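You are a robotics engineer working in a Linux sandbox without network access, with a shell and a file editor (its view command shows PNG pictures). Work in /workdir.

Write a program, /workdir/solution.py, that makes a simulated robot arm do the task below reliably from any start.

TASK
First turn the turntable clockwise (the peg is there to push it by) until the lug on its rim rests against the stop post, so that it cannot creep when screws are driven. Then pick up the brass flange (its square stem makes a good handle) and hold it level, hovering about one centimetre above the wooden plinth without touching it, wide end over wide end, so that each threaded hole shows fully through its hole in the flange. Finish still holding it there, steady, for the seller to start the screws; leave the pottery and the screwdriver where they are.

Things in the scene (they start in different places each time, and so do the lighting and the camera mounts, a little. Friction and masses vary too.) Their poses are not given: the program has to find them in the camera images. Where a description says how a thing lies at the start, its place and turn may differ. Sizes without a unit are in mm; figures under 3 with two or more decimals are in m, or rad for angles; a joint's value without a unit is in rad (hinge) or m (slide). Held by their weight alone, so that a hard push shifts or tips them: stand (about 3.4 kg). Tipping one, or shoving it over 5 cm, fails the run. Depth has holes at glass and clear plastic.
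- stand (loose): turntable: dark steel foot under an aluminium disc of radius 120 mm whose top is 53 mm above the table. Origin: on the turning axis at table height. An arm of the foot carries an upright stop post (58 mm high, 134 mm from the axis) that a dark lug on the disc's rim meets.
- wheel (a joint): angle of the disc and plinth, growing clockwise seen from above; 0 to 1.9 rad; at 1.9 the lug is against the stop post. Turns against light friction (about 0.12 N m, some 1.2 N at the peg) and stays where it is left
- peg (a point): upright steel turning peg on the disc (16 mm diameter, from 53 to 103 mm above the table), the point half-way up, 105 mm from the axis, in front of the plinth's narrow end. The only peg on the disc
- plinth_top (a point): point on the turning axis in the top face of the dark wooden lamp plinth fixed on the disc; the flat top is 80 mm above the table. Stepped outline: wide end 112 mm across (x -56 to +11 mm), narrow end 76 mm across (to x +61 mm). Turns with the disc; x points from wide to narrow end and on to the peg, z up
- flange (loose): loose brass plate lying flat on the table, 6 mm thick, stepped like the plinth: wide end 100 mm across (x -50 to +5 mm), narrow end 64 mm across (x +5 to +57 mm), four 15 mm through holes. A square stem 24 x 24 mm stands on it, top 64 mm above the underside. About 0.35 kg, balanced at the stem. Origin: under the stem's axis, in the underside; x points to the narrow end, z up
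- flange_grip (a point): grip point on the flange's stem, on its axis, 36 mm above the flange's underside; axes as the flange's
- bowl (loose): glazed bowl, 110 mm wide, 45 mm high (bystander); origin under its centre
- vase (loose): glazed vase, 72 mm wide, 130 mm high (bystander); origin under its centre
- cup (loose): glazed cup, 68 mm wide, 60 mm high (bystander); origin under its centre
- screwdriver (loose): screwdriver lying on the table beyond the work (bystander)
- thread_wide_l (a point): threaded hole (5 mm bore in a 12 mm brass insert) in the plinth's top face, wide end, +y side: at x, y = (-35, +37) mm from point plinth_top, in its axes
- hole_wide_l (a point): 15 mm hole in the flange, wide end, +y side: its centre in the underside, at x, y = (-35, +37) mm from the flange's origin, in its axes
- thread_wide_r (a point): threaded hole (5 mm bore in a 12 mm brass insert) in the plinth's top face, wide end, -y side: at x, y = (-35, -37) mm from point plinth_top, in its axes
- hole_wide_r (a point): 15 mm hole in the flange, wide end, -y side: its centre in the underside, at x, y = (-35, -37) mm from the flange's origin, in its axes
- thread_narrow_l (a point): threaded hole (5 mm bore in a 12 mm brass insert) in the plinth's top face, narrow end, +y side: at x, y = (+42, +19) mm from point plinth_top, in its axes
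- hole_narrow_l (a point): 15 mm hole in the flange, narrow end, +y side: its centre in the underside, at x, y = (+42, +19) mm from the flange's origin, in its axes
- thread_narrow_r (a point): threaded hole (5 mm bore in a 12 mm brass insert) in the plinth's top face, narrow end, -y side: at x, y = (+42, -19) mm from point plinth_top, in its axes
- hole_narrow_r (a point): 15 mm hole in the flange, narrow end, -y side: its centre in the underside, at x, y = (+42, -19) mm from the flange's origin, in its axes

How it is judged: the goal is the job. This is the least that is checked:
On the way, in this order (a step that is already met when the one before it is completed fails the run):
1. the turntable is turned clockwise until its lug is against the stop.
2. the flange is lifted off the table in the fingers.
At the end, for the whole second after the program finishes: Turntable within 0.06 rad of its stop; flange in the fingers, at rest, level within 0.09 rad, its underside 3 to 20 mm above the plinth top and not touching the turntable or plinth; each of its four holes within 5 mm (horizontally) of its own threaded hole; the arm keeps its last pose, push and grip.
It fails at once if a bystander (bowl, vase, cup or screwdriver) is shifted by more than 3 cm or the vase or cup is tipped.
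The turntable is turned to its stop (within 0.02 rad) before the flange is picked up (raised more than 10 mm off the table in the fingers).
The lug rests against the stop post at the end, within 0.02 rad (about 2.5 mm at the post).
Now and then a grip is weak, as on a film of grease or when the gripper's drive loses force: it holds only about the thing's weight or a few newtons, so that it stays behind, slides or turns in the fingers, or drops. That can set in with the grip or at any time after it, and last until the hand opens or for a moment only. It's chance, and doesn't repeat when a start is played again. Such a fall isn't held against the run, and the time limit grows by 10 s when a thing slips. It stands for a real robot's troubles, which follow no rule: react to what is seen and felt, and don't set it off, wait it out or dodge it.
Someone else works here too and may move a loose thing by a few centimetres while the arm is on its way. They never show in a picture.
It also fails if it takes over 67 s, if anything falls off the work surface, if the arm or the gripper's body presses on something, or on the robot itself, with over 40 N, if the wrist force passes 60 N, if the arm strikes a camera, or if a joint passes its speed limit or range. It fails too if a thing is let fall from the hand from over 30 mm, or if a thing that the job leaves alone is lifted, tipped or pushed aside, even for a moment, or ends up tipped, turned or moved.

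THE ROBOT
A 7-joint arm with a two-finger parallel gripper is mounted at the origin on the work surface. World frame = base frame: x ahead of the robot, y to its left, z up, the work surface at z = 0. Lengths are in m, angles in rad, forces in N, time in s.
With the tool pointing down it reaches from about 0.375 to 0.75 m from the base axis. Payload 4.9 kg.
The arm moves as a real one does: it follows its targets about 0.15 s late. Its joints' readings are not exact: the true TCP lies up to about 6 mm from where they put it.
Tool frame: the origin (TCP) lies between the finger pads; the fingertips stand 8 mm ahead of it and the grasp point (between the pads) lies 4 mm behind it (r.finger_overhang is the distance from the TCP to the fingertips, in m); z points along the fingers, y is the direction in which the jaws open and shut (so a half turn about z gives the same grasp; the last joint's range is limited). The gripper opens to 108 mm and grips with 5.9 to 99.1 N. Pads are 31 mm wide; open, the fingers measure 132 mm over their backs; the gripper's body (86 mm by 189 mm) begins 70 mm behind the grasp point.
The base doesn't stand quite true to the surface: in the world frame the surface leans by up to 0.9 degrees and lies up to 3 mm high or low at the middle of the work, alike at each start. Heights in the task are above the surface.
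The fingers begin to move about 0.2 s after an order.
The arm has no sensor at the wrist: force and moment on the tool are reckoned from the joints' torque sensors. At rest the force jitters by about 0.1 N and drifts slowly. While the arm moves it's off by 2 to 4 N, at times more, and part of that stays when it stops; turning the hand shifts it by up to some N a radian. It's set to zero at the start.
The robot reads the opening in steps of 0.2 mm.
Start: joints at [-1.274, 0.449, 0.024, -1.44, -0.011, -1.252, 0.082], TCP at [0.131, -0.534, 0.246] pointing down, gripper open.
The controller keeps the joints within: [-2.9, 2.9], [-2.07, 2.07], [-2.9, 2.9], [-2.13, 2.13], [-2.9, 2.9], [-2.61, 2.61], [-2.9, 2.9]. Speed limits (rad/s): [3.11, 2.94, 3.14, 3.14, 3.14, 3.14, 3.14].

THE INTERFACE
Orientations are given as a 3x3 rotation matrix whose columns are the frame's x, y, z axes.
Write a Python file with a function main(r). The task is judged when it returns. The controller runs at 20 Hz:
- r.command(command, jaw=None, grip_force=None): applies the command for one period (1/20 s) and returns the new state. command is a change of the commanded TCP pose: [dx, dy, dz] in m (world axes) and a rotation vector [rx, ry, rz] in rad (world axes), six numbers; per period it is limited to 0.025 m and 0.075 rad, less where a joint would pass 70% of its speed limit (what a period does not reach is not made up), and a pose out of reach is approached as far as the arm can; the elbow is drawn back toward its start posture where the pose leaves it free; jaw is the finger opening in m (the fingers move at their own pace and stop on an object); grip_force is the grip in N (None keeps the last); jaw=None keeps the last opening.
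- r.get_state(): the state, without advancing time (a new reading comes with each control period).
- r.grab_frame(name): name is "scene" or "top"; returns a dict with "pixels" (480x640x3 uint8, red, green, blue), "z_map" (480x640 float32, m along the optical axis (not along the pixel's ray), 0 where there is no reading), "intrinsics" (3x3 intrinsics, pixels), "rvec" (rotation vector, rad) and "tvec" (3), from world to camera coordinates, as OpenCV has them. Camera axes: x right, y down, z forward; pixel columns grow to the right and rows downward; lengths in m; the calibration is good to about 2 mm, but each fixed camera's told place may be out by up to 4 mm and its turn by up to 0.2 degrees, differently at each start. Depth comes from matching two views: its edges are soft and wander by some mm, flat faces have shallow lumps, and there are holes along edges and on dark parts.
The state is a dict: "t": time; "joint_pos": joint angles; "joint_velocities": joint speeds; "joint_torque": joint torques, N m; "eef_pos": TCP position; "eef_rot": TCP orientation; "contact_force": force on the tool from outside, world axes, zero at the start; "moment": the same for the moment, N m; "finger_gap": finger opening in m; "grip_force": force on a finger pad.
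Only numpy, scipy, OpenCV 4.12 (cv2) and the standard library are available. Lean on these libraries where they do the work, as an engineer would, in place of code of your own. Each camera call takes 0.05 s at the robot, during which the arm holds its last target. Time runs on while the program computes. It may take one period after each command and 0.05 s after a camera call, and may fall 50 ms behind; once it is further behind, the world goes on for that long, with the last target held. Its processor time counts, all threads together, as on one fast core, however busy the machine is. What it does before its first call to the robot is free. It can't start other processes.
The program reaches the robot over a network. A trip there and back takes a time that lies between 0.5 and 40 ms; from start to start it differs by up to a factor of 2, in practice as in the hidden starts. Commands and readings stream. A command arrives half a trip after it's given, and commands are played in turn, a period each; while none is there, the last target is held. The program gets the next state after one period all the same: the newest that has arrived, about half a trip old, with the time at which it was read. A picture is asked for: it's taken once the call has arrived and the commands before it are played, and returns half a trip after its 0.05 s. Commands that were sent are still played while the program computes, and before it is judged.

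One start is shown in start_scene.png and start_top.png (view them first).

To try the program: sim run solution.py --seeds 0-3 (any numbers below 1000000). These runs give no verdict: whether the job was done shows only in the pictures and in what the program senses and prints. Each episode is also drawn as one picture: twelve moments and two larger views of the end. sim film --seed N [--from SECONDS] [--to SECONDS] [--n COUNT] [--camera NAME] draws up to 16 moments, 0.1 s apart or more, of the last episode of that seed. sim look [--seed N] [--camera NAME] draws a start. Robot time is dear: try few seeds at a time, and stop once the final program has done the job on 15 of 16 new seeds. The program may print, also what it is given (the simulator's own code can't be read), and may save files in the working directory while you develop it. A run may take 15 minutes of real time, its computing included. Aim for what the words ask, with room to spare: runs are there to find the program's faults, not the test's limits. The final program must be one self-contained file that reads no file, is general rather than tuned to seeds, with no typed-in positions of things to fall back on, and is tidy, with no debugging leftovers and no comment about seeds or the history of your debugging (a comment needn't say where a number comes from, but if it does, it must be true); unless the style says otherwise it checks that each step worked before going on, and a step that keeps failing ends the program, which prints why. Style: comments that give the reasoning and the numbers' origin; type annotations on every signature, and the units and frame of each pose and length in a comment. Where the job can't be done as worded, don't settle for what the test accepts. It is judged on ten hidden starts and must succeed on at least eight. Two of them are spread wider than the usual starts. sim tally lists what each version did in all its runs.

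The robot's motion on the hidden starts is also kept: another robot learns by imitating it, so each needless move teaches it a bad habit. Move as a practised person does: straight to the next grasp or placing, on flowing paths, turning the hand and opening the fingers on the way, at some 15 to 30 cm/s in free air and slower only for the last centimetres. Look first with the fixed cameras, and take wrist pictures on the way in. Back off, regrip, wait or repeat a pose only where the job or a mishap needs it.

View /workdir/start_scene.png

View /workdir/start_top.png

```bash
cd /workdir; ls -la; sim --help; sim run --help; sim look --help; sim film --help; nproc; python3 -V
```

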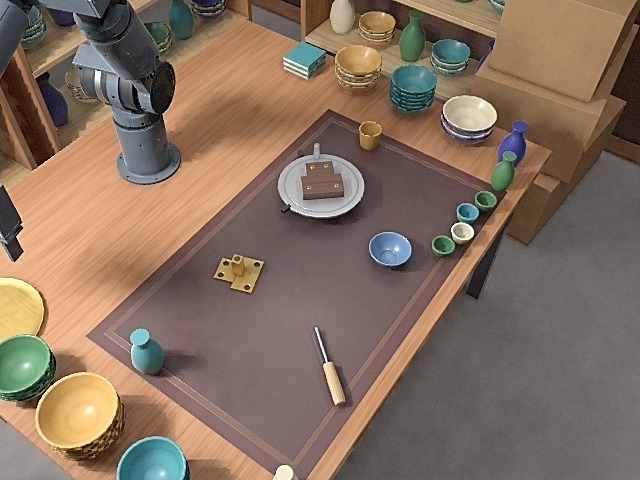

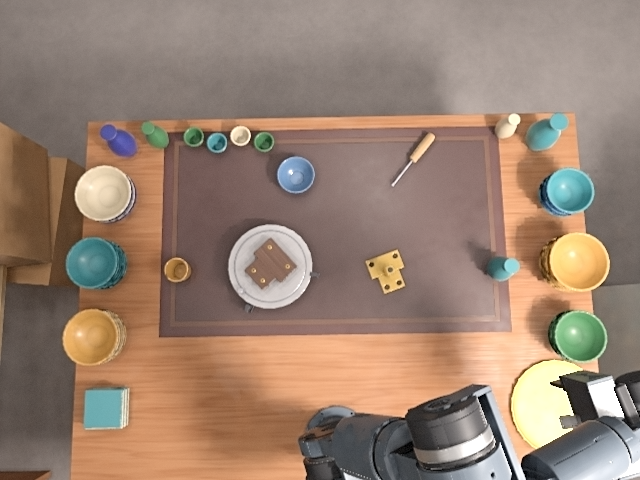

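```text
total 896
drwxr-xr-x  3 agent agent   4096 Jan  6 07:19 .
drwxr-xr-x 23 root  root    4096 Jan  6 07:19 ..
drwxr-xr-x  2 agent agent   4096 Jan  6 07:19 pics
-rw-r--r--  1 agent agent 504405 Jan  1  1970 start_scene.png
-rw-r--r--  1 agent agent 393610 Jan  1  1970 start_top.png
usage: sim [-h] {run,look,film,tally} ...

positional arguments:
  {run,look,film,tally}

options:
  -h, --help            show this help message and exit
usage: sim run [-h] [--seeds SEEDS] [--film] program

positional arguments:
  program

options:
  -h, --help     show this help message and exit
  --seeds SEEDS
  --film
usage: sim look [-h] [--seed SEED] [--camera CAMERA]

options:
  -h, --help       show this help message and exit
  --seed SEED
  --camera CAMERA
usage: sim film [-h] [--seed SEED] [--from START] [--to STOP] [--n N]
                [--camera CAMERA]

options:
  -h, --help       show this help message and exit
  --seed SEED
  --from START
  --to STOP
  --n N
  --camera CAMERA
4
Python 3.13.15
```

```bash
cd /workdir; mkdir -p dev data; cat > dev/cap.py <<'E'
import numpy as np, pickle, time, os
def main(r):
    s=r.get_state()
    fr={n:[r.grab_frame(n) for _ in range(3)] for n in ("top","scene")}
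    k=len([f for f in os.listdir('data') if f.startswith('cap')])
    pickle.dump((s,fr),open(f'data/cap{k}.pkl','wb'))
    print(k,s, r.finger_overhang, [a for a in dir(r) if not a.startswith('_')])
    for n in fr: print({a:b for a,b in fr[n][0].items() if a not in('pixels','z_map')})
E
sim run dev/cap.py --seeds 0-1; ls data pics; python3 -c "import matplotlib; print('mpl')"; pip list 2>/dev/null
```

```text
seed 0: ran (1.84 s)
  peaks (forces smoothed over 0.04 s; joint_speed as a share of its limit): {'wrist_N': 0.03, 'joint_speed': 0.0}
  printed:
    1 {'t': 0.0, 'joint_pos': array([-1.27380735,  0.44931745,  0.02435185, -1.44056851, -0.01105363,
           -1.25233516,  0.08160574]), 'joint_velocities': array([-0.00224448, -0.00103666, -0.00218809,  0.00014827,  0.00104398,
            0.00326256,  0.00014884]), 'joint_torque': array([ 2.01364987e-01, -4.40947225e+01, -1.98310798e+00,  1.47548698e+01,
           -8.50427862e-01, -1.68759031e-02,  1.77974046e-02]), 'eef_pos': array([ 0.13114416, -0.5339345 ,  0.24631544]), 'eef_rot': array([[ 2.38465155e-01, -9.71151051e-01, -8.03547004e-05],
           [-9.71150926e-01, -2.38465165e-01,  4.93990357e-04],
           [-4.98901051e-04, -3.97629453e-05, -9.99999875e-01]]), 'contact_force': array([0., 0., 0.]), 'moment': array([-0.00200866, -0.00129928, -0.00302135]), 'grip_force': 0.0, 'finger_gap': 0.1075} 0.008 ['Unreachable', 'command', 'finger_overhang', 'get_state', 'grab_frame']
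    {'intrinsics': array([[493.57438875,   0.        , 318.29391231],
           [  0.        , 493.57438875, 237.93339381],
           [  0.        ,   0.        ,   1.        ]]), 'rvec': array([ 2.12772625, -2.1393908 ,  0.18998077]), 'tvec': array([0.01638361, 0.59136175, 1.34168134])}
    {'intrinsics': array([[630.62614914,   0.        , 317.55221899],
           [  0.        , 630.62614914, 239.61069729],
           [  0.        ,   0.        ,   1.        ]]), 'rvec': array([ 2.36065414,  0.72715541, -0.2677581 ]), 'tvec': array([-0.4906565 , -0.18418494,  1.87628712])}
seed 1: ran (1.79 s)
  peaks (forces smoothed over 0.04 s; joint_speed as a share of its limit): {'wrist_N': 0.03, 'joint_speed': 0.0}
  printed:
    0 {'t': 0.0, 'joint_pos': array([-1.27380356,  0.44932093,  0.02434657, -1.44057228, -0.01105256,
           -1.25232514,  0.08159825]), 'joint_velocities': array([-0.00190452, -0.00017328,  0.00224735,  0.00215946,  0.00133581,
            0.0014979 ,  0.00081488]), 'joint_torque': array([ 2.03956258e-01, -4.40754410e+01, -1.97383865e+00,  1.47778223e+01,
           -8.33252130e-01, -9.47044939e-03,  1.74955079e-02]), 'eef_pos': array([ 0.13114428, -0.53393564,  0.24631244]), 'eef_rot': array([[ 2.38471198e-01, -9.71149567e-01, -8.06081167e-05],
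           [-9.71149443e-01, -2.38471209e-01,  4.91036257e-04],
           [-4.96092363e-04, -3.88154770e-05, -9.99999876e-01]]), 'contact_force': array([0., 0., 0.]), 'moment': array([ 0.00298149, -0.00682152,  0.00201822]), 'grip_force': 0.0, 'finger_gap': 0.1075} 0.008 ['Unreachable', 'command', 'finger_overhang', 'get_state', 'grab_frame']
    {'intrinsics': array([[493.57438875,   0.        , 318.29391231],
           [  0.        , 493.57438875, 237.93339381],
           [  0.        ,   0.        ,   1.        ]]), 'rvec': array([ 2.10681532, -2.14933004,  0.19272057]), 'tvec': array([0.03814506, 0.58917933, 1.36263656])}
    {'intrinsics': array([[630.62614914,   0.        , 317.55221899],
           [  0.        , 630.62614914, 239.61069729],
           [  0.        ,   0.        ,   1.        ]]), 'rvec': array([ 2.33750038,  0.7109796 , -0.26513325]), 'tvec': array([-0.49899354, -0.17268365,  1.86066859])}
2 run
data:
cap0.pkl
cap1.pkl

pics:
Traceback (most recent call last):
  File "<string>", line 1, in <module>
    import matplotlib; print('mpl')
    ^^^^^^^^^^^^^^^^^
ModuleNotFoundError: No module named 'matplotlib'
```

```bash
cd /workdir; mv data/cap1.pkl data/s0.pkl; mv data/cap0.pkl data/s1.pkl; cat > dev/cap.py <<'E'
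import numpy as np, pickle, time, os
def main(r):
    s=r.get_state()
    fr={n:[r.grab_frame(n) for _ in range(2)] for n in ("top","scene")}
    k=int(abs(fr['top'][0]['tvec'][0])*1e7)
    pickle.dump((s,fr),open(f'data/cap{k}.pkl','wb'))
    print("KEY",k)
E
sim run dev/cap.py --seeds 2-11 > /tmp/o; python3 - <<'E'
import re,os
t=open('/tmp/o').read()
for s,k in re.findall(r'seed (\d+):.*?KEY (\d+)',t,re.S): os.rename(f'data/cap{k}.pkl',f'data/s{s}.pkl')
E
cat > dev/v1.py <<'E'
import numpy as np,pickle,cv2
T=[];S=[]
for i in range(12):
    s,fr=pickle.load(open(f'data/s{i}.pkl','rb'))
    T.append(fr['top'][0]['pixels'][90:390,120:560,::-1]); S.append(fr['scene'][0]['pixels'][80:480,80:540,::-1])
for n,A in(('T',T),('S',S)):
    cv2.imwrite(f'pics/{n}.png',np.vstack([np.hstack(A[i*4:i*4+4]) for i in range(3)]))
E
python3 dev/v1.py; ls data pics; head -20 /tmp/o
```

View /workdir/pics/T.png

View /workdir/pics/S.png

```text
data:
s0.pkl
s1.pkl
s10.pkl
s11.pkl
s2.pkl
s3.pkl
s4.pkl
s5.pkl
s6.pkl
s7.pkl
s8.pkl
s9.pkl

pics:
S.png
T.png
seed 2: ran (1.61 s)
  peaks (forces smoothed over 0.04 s; joint_speed as a share of its limit): {'wrist_N': 0.03, 'joint_speed': 0.0}
  printed:
    KEY 40196
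seed 3: ran (1.61 s)
  peaks (forces smoothed over 0.04 s; joint_speed as a share of its limit): {'wrist_N': 0.03, 'joint_speed': 0.0}
  printed:
    KEY 268881
seed 4: ran (1.66 s)
  peaks (forces smoothed over 0.04 s; joint_speed as a share of its limit): {'wrist_N': 0.03, 'joint_speed': 0.0}
  printed:
    KEY 240836
seed 5: ran (1.61 s)
  peaks (forces smoothed over 0.04 s; joint_speed as a share of its limit): {'wrist_N': 0.03, 'joint_speed': 0.0}
  printed:
    KEY 241900
seed 6: ran (1.6 s)
  peaks (forces smoothed over 0.04 s; joint_speed as a share of its limit): {'wrist_N': 0.03, 'joint_speed': 0.0}
  printed:
    KEY 36001
```

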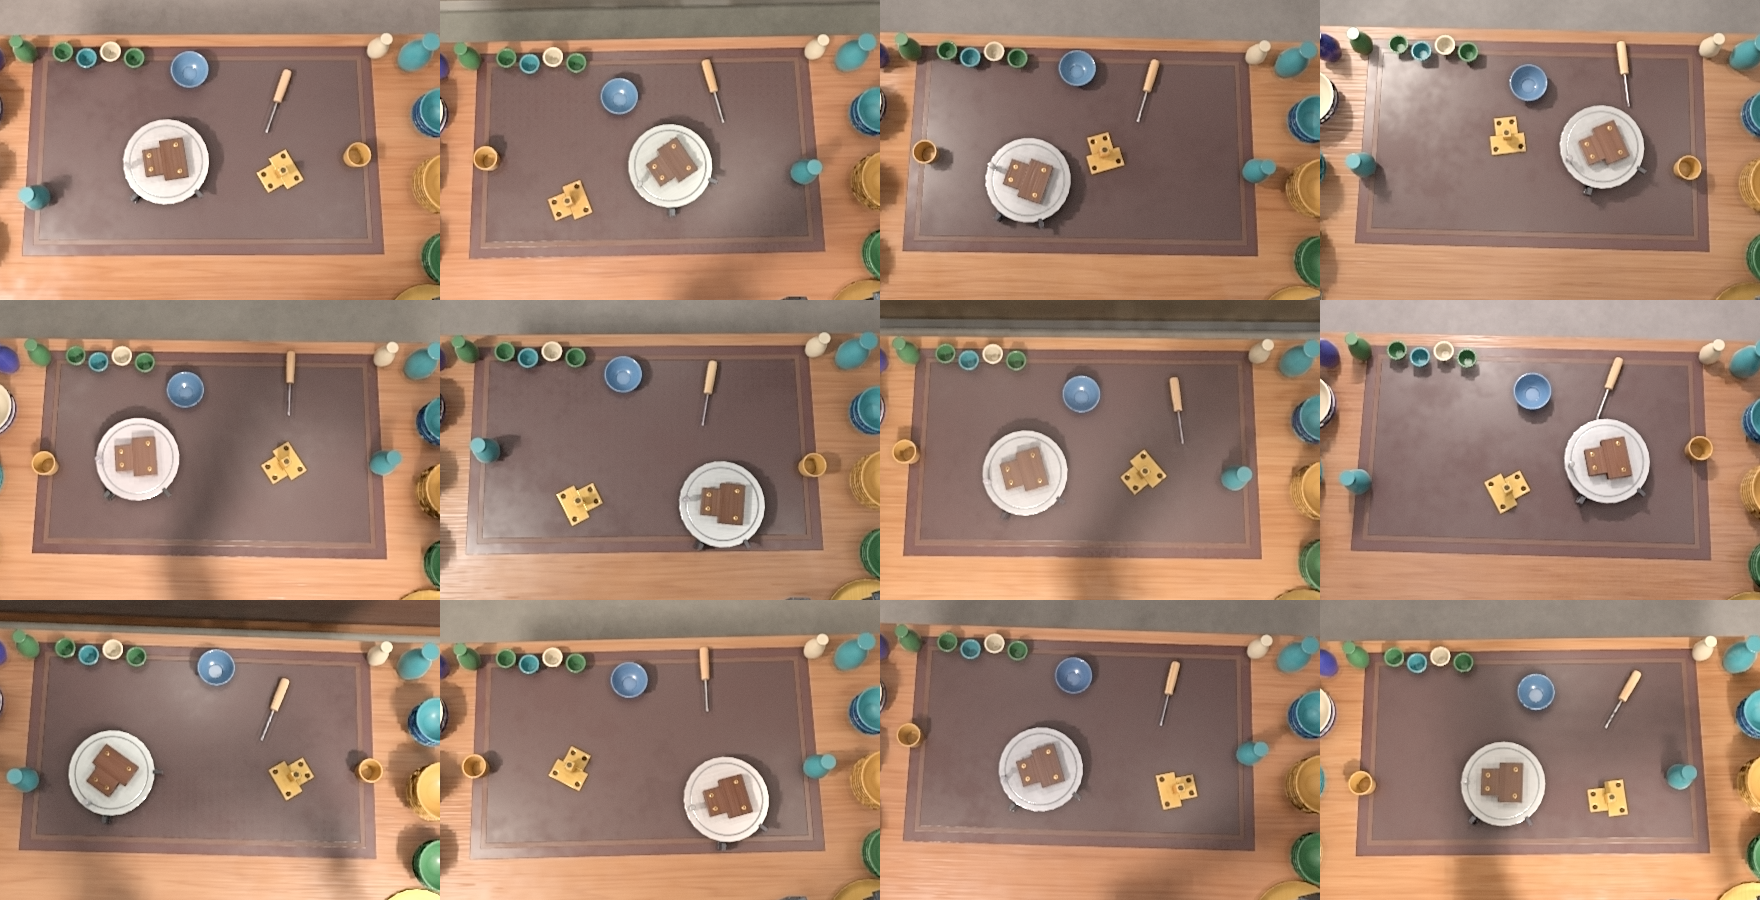

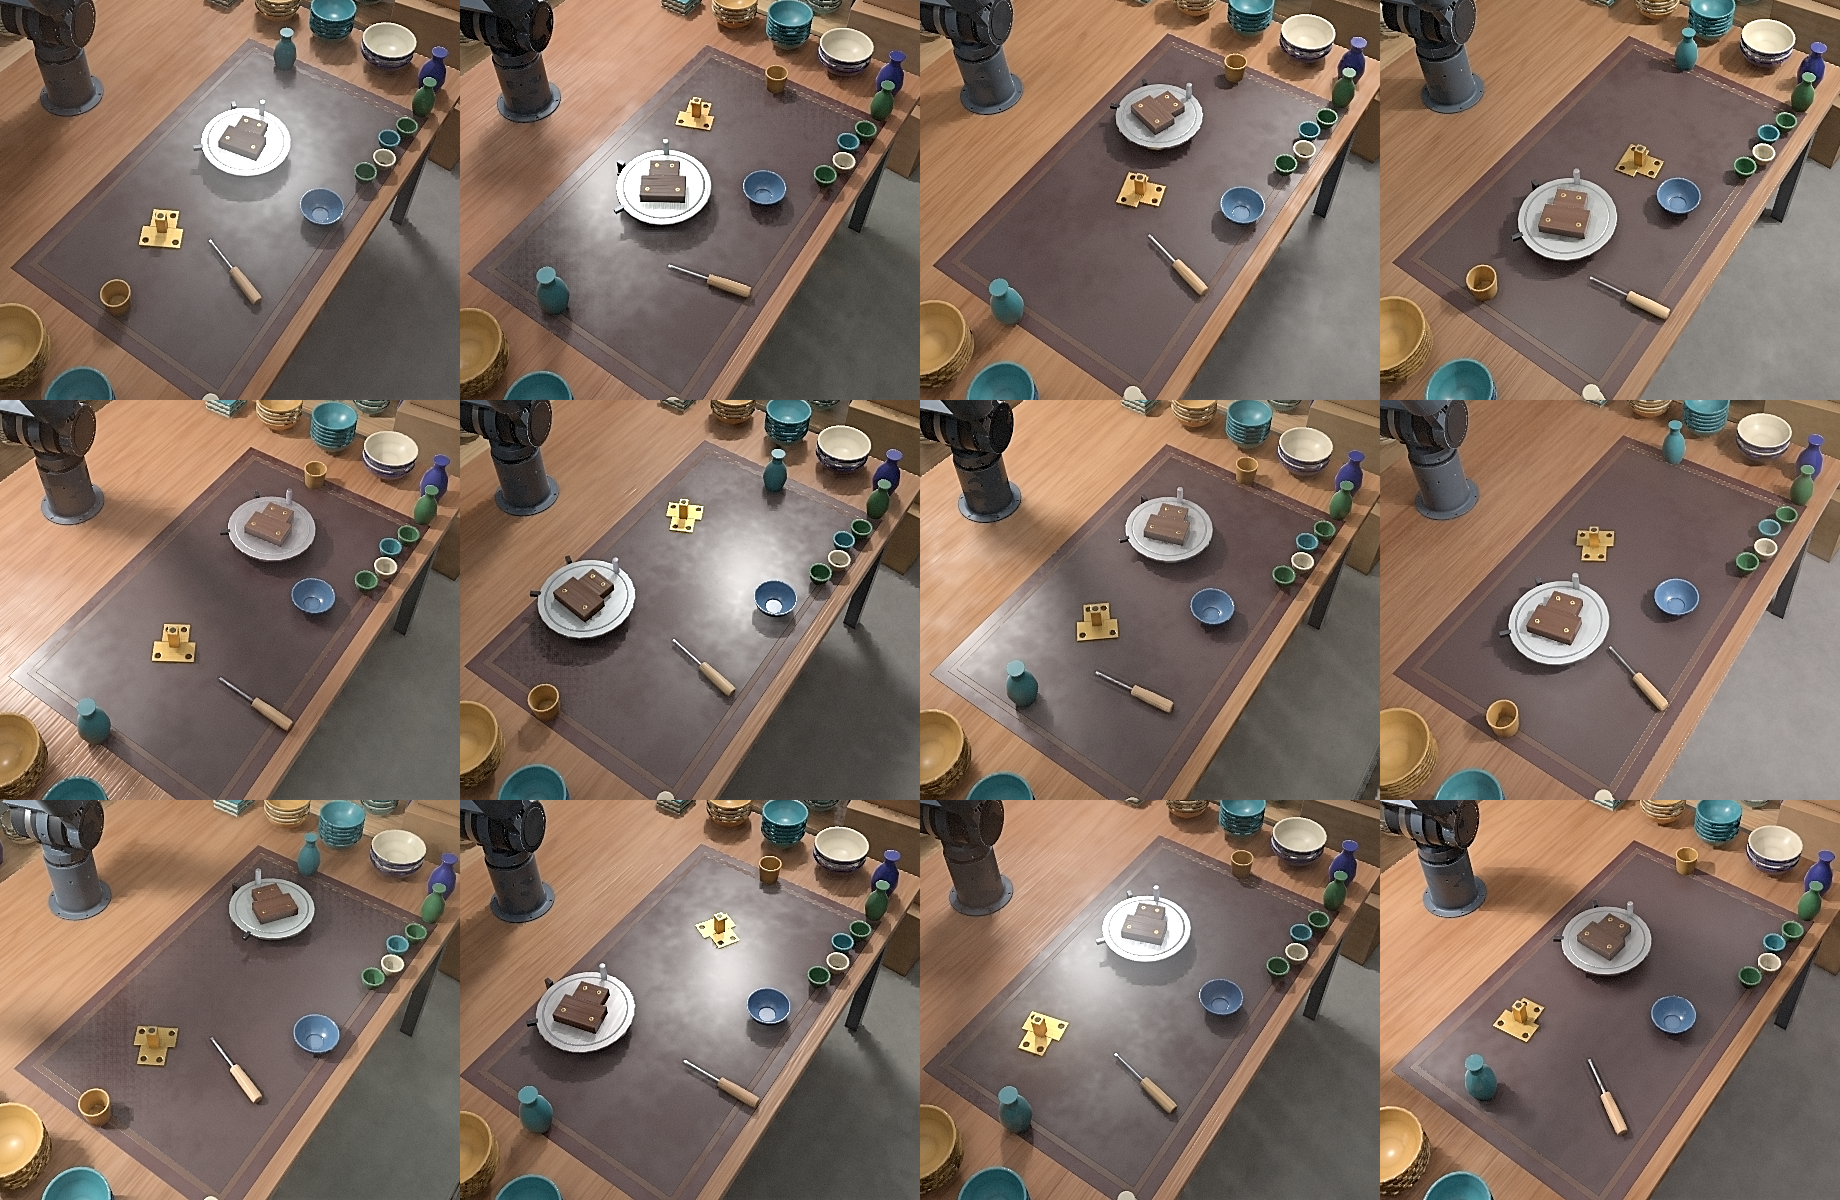

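```bash
cd /workdir; cat > dev/u.py <<'E'
import numpy as np,pickle,cv2
def load(i): return pickle.load(open(f'data/s{i}.pkl','rb'))
def cloud(f):
    K=f['intrinsics'];R=cv2.Rodrigues(f['rvec'])[0];z=f['z_map']
    v,u=np.mgrid[:480,:640]
    P=np.stack([(u-K[0,2])/K[0,0]*z,(v-K[1,2])/K[1,1]*z,z],-1)
    W=(P-f['tvec'])@R; W[z==0]=np.nan
    return W
def proj(f,P):
    R=cv2.Rodrigues(f['rvec'])[0];Q=P@R.T+f['tvec'];K=f['intrinsics']
    return Q[...,:2]/Q[...,2:]*K[0,0]+K[:2,2]
E
cat > dev/v2.py <<'E'
import sys; sys.path.insert(0,'dev')
from u import *
rows=[]
for i in (0,1,6,10):
    s,fr=load(i); row=[]
    W=cloud(fr['top'][0])
    m=(W[...,2]>.04)&(W[...,2]<.09)&(W[...,0]>.33)&(W[...,0]<.75)&(abs(W[...,1])<.42)
    n,l,st,_=cv2.connectedComponentsWithStats(m.astype('u1'));k=1+np.argmax(st[1:,4]);c=np.nanmean(W[l==k],0);print(c)
    for n in('top','scene'):
        f=fr[n][0];W=cloud(f);u,v=proj(f,c).astype(int)
        print(n,-cv2.Rodrigues(f['rvec'])[0].T@f['tvec'], np.std(f['pixels'].astype(float)-fr[n][1]['pixels']), np.median(abs(f['z_map']-fr[n][1]['z_map'])))
        sl=np.s_[v-60:v+60,u-60:u+60]
        row.append(cv2.resize(f['pixels'][sl][...,::-1],None,fx=4,fy=4,interpolation=cv2.INTER_NEAREST))
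        h=W[sl][...,2];im=cv2.applyColorMap(np.clip((np.nan_to_num(h)+.01)/.12*255,0,255).astype('u1'),cv2.COLORMAP_TURBO);im[np.isnan(h)]=0
        row.append(cv2.resize(im,None,fx=4,fy=4,interpolation=cv2.INTER_NEAREST))
    rows.append(np.hstack(row))
cv2.imwrite('pics/z.png',np.vstack(rows))
E
python3 dev/v2.py
```

View /workdir/pics/z.png

```text
[0.55244799 0.10328055 0.06272751]
top [0.35235976 0.0208961  1.42319777] 1.7920013555623788 0.0037870407
scene [ 1.16441214 -0.82356384  1.32702985] 3.8830073461618926 0.00496763
[ 0.53866544 -0.06400647  0.0586745 ]
top [0.33742574 0.03078907 1.44587746] 1.9011484908327625 0.0037703514
scene [ 1.16618211 -0.84568297  1.29063605] 4.025577469579733 0.005064249
[0.52363328 0.15961827 0.06137828]
top [0.37435797 0.01676215 1.43809006] 1.887631422833051 0.0035794973
scene [ 1.16557277 -0.8310706   1.31987503] 3.6796359798042624 0.005043924
[0.50600618 0.11490398 0.06169385]
top [0.373085   0.0229499  1.45562497] 1.9763778542241623 0.0038545132
scene [ 1.16752903 -0.8205224   1.31165545] 3.863077599917961 0.0049611926
```

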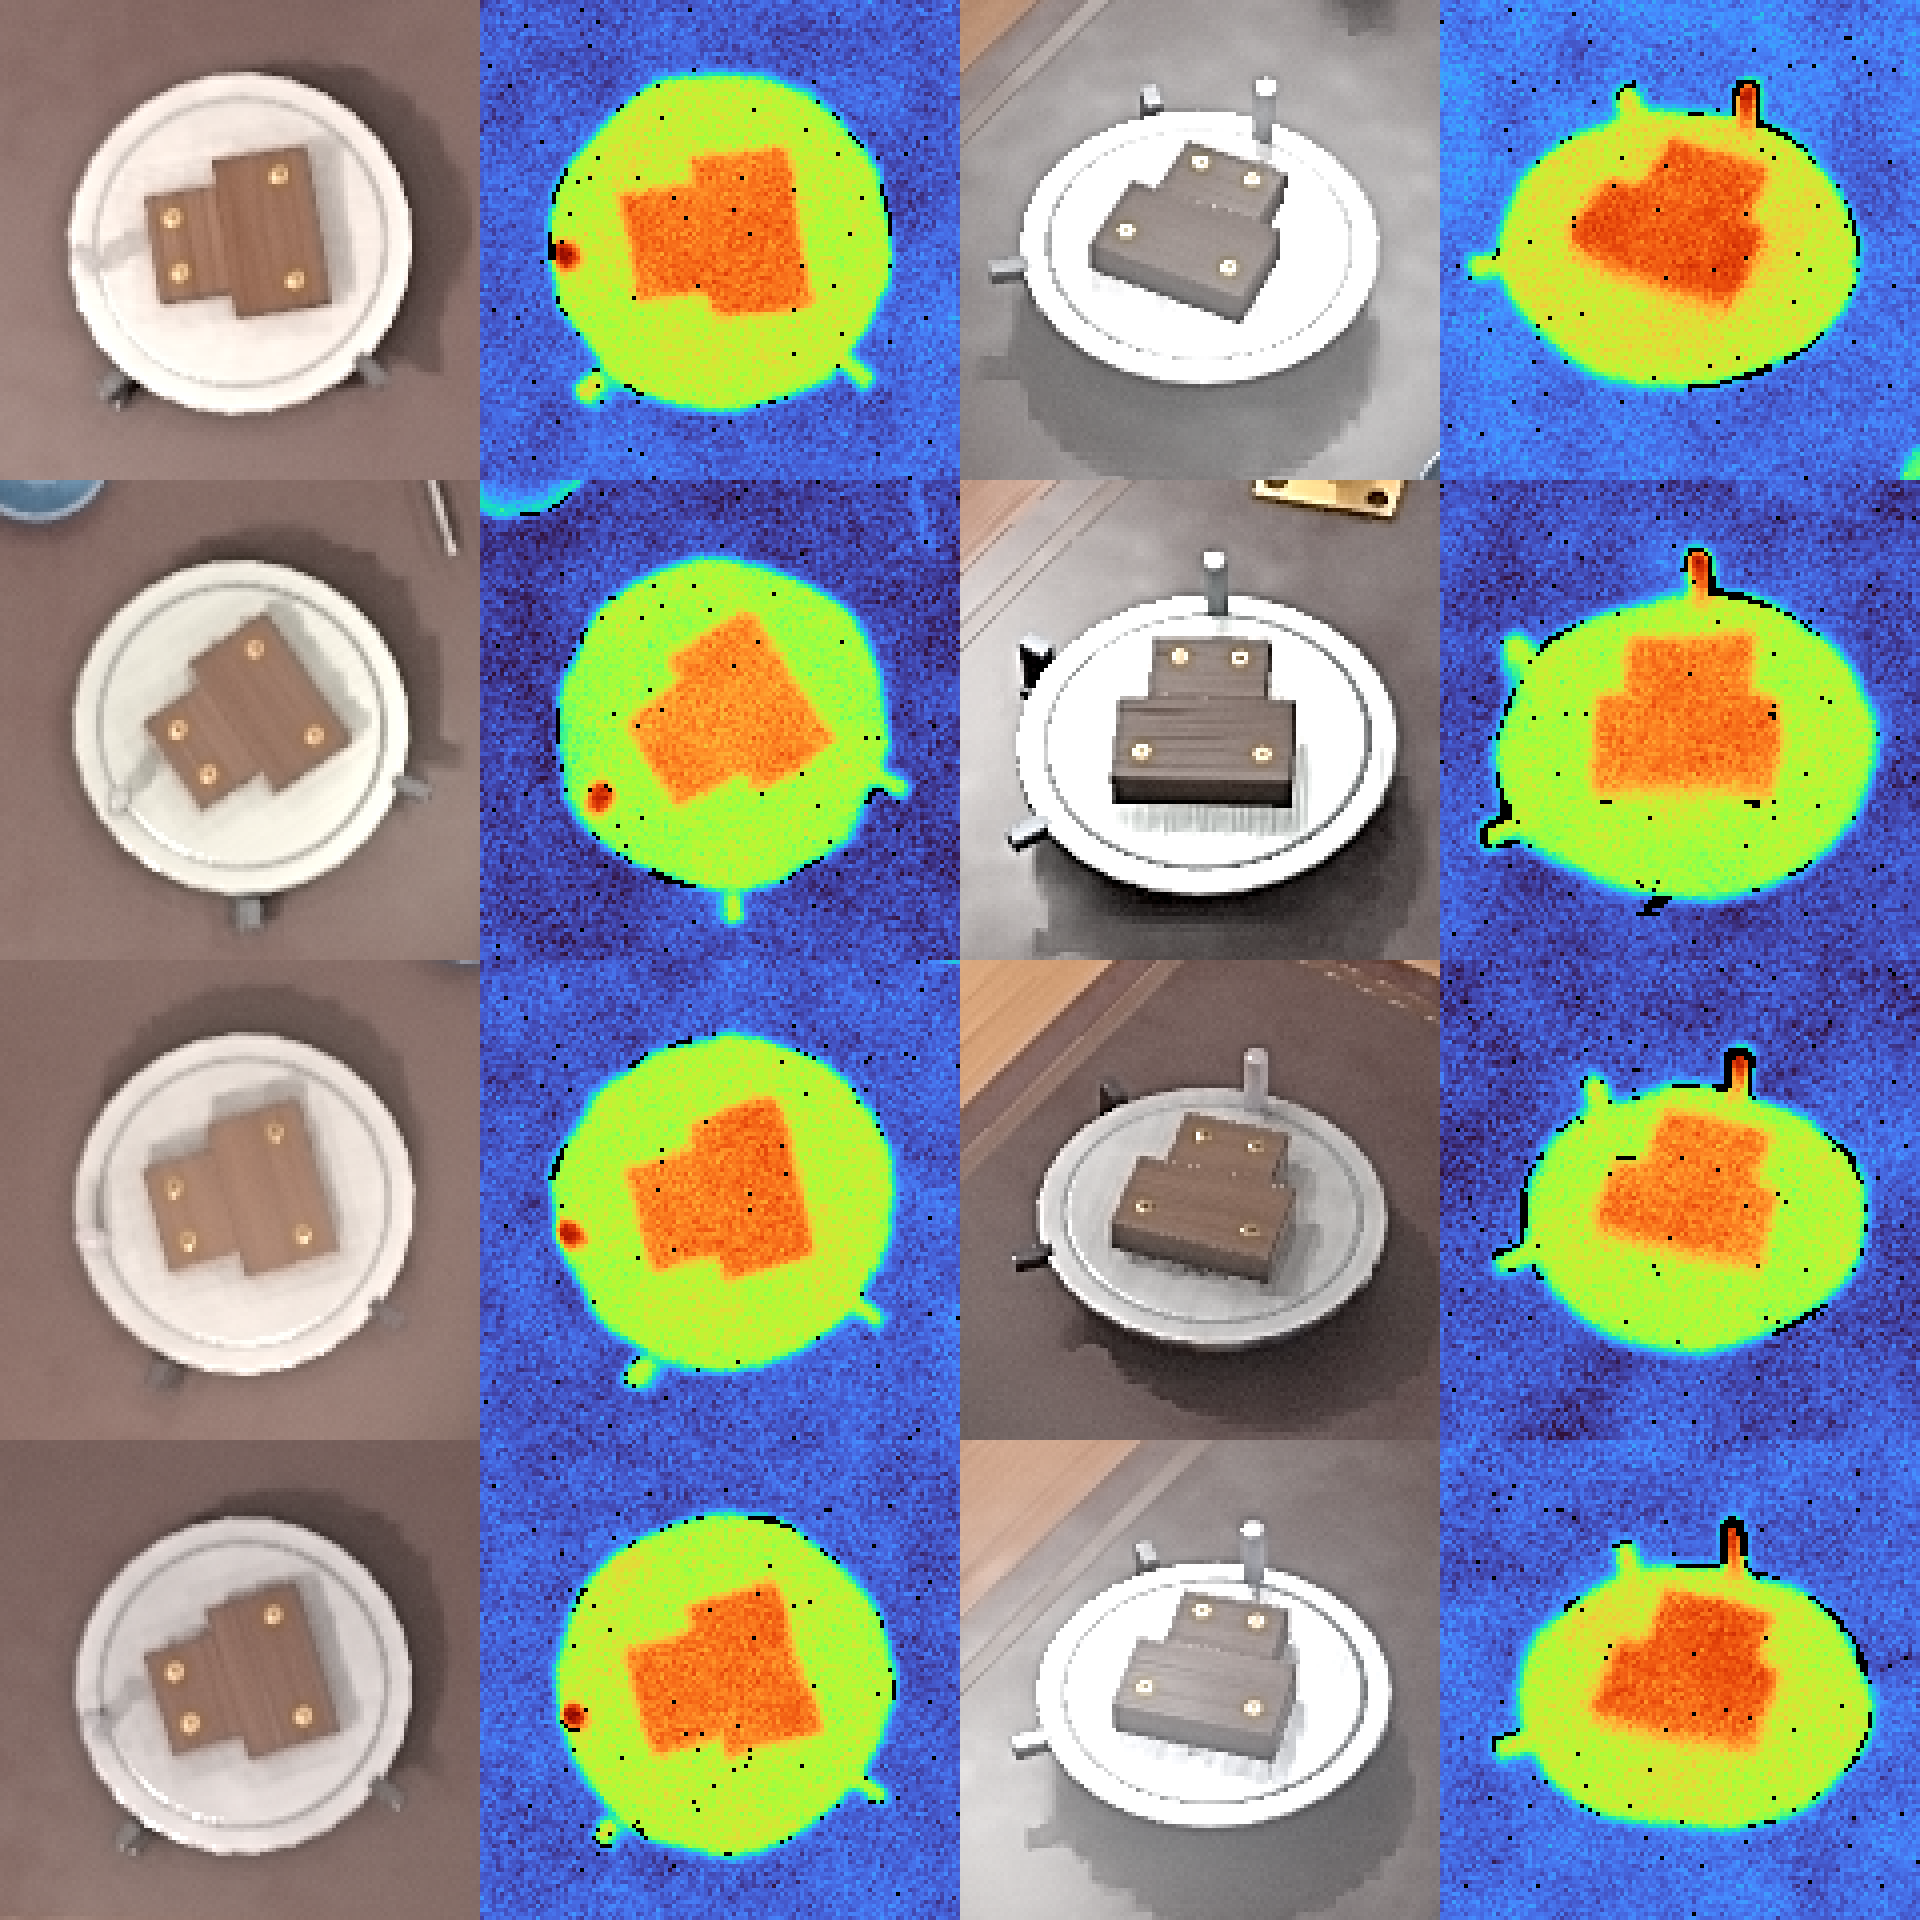

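```bash
cd /workdir; cat > dev/v3.py <<'E'
import sys; sys.path.insert(0,'dev')
from u import *
np.set_printoptions(precision=2,suppress=True,linewidth=200)
ims=[]
for i in range(12):
    s,fr=load(i); o=[]
    for n in('top','scene'):
      for j in range(2):
        W=cloud(fr[n][j])
        m=(abs(W[...,2])<.02)&(W[...,0]>.3)&(W[...,0]<.8)&(abs(W[...,1])<.42)
        P=W[m];A=np.c_[P[:,0]-.55,P[:,1],np.ones(len(P))];k=np.ones(len(P),bool)
        for _ in range(4):
            c=np.linalg.lstsq(A[k],P[k,2],rcond=None)[0];e=P[:,2]-A@c;k=abs(e)<.009
        o+=[np.degrees(c[0]),np.degrees(c[1]),c[2]*1e3,e[k].std()*1e3]
        if i<3:
            E=np.zeros((480,640),'f4');E[m]=e*k;M=np.zeros_like(E);M[m]=k
            E=cv2.GaussianBlur(E,(0,0),4)/(cv2.GaussianBlur(M,(0,0),4)+1e-3)
            ims.append(cv2.applyColorMap(np.clip(E/.004*128+128,0,255).astype('u1'),cv2.COLORMAP_TURBO)[60:460,80:560])
    print(i,np.array(o))
cv2.imwrite('pics/z.png',np.vstack([np.hstack(ims[i*4:i*4+4]) for i in range(3)]))
E
python3 dev/v3.py
```

View /workdir/pics/z.png

```text
0 [-0.25 -0.16  3.99  3.29 -0.29 -0.15  3.95  3.31 -0.44 -0.01  7.57  3.49 -0.39  0.    7.35  3.53]
1 [-0.29  0.03 -1.54  3.41 -0.29  0.04 -1.58  3.43 -0.16 -0.04 -0.02  3.43 -0.16 -0.06  0.12  3.41]
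2 [-0.08 -0.21  5.74  3.37 -0.09 -0.2   5.75  3.38 -0.27  0.03  4.98  3.43 -0.31  0.02  4.98  3.52]
3 [-0.19 -0.32  3.19  3.39 -0.18 -0.33  3.28  3.4  -0.15 -0.29 -0.38  3.48 -0.14 -0.3  -0.56  3.46]
4 [-0.26 -0.21 -3.55  3.4  -0.29 -0.22 -3.62  3.46 -0.41 -0.14  9.02  3.5  -0.38 -0.08  9.14  3.49]
5 [-0.25 -0.16 -2.48  3.35 -0.26 -0.17 -2.56  3.38 -0.36 -0.2   8.78  3.45 -0.42 -0.23  8.68  3.42]
6 [-0.16 -0.37  3.44  3.37 -0.16 -0.37  3.49  3.4  -0.   -0.15  1.6   3.5  -0.07 -0.21  1.64  3.51]
7 [-0.1  -0.21  6.09  3.34 -0.05 -0.18  5.99  3.38 -0.32 -0.2   1.31  3.47 -0.32 -0.15  1.53  3.5 ]
8 [-0.22 -0.17  3.97  3.39 -0.22 -0.17  4.03  3.37 -0.16 -0.34 -3.68  3.36 -0.16 -0.4  -3.87  3.42]
9 [-0.13 -0.23  3.79  3.4  -0.2  -0.22  3.95  3.37 -0.15  0.02  9.07  3.4  -0.11  0.02  8.97  3.38]
10 [-0.24 -0.05  2.95  3.43 -0.21 -0.05  2.91  3.42 -0.04 -0.2   5.83  3.37 -0.1  -0.19  5.91  3.4 ]
11 [-0.34 -0.28  5.39  3.46 -0.37 -0.29  5.36  3.49 -0.31 -0.16  3.08  3.47 -0.37 -0.16  3.06  3.44]
```

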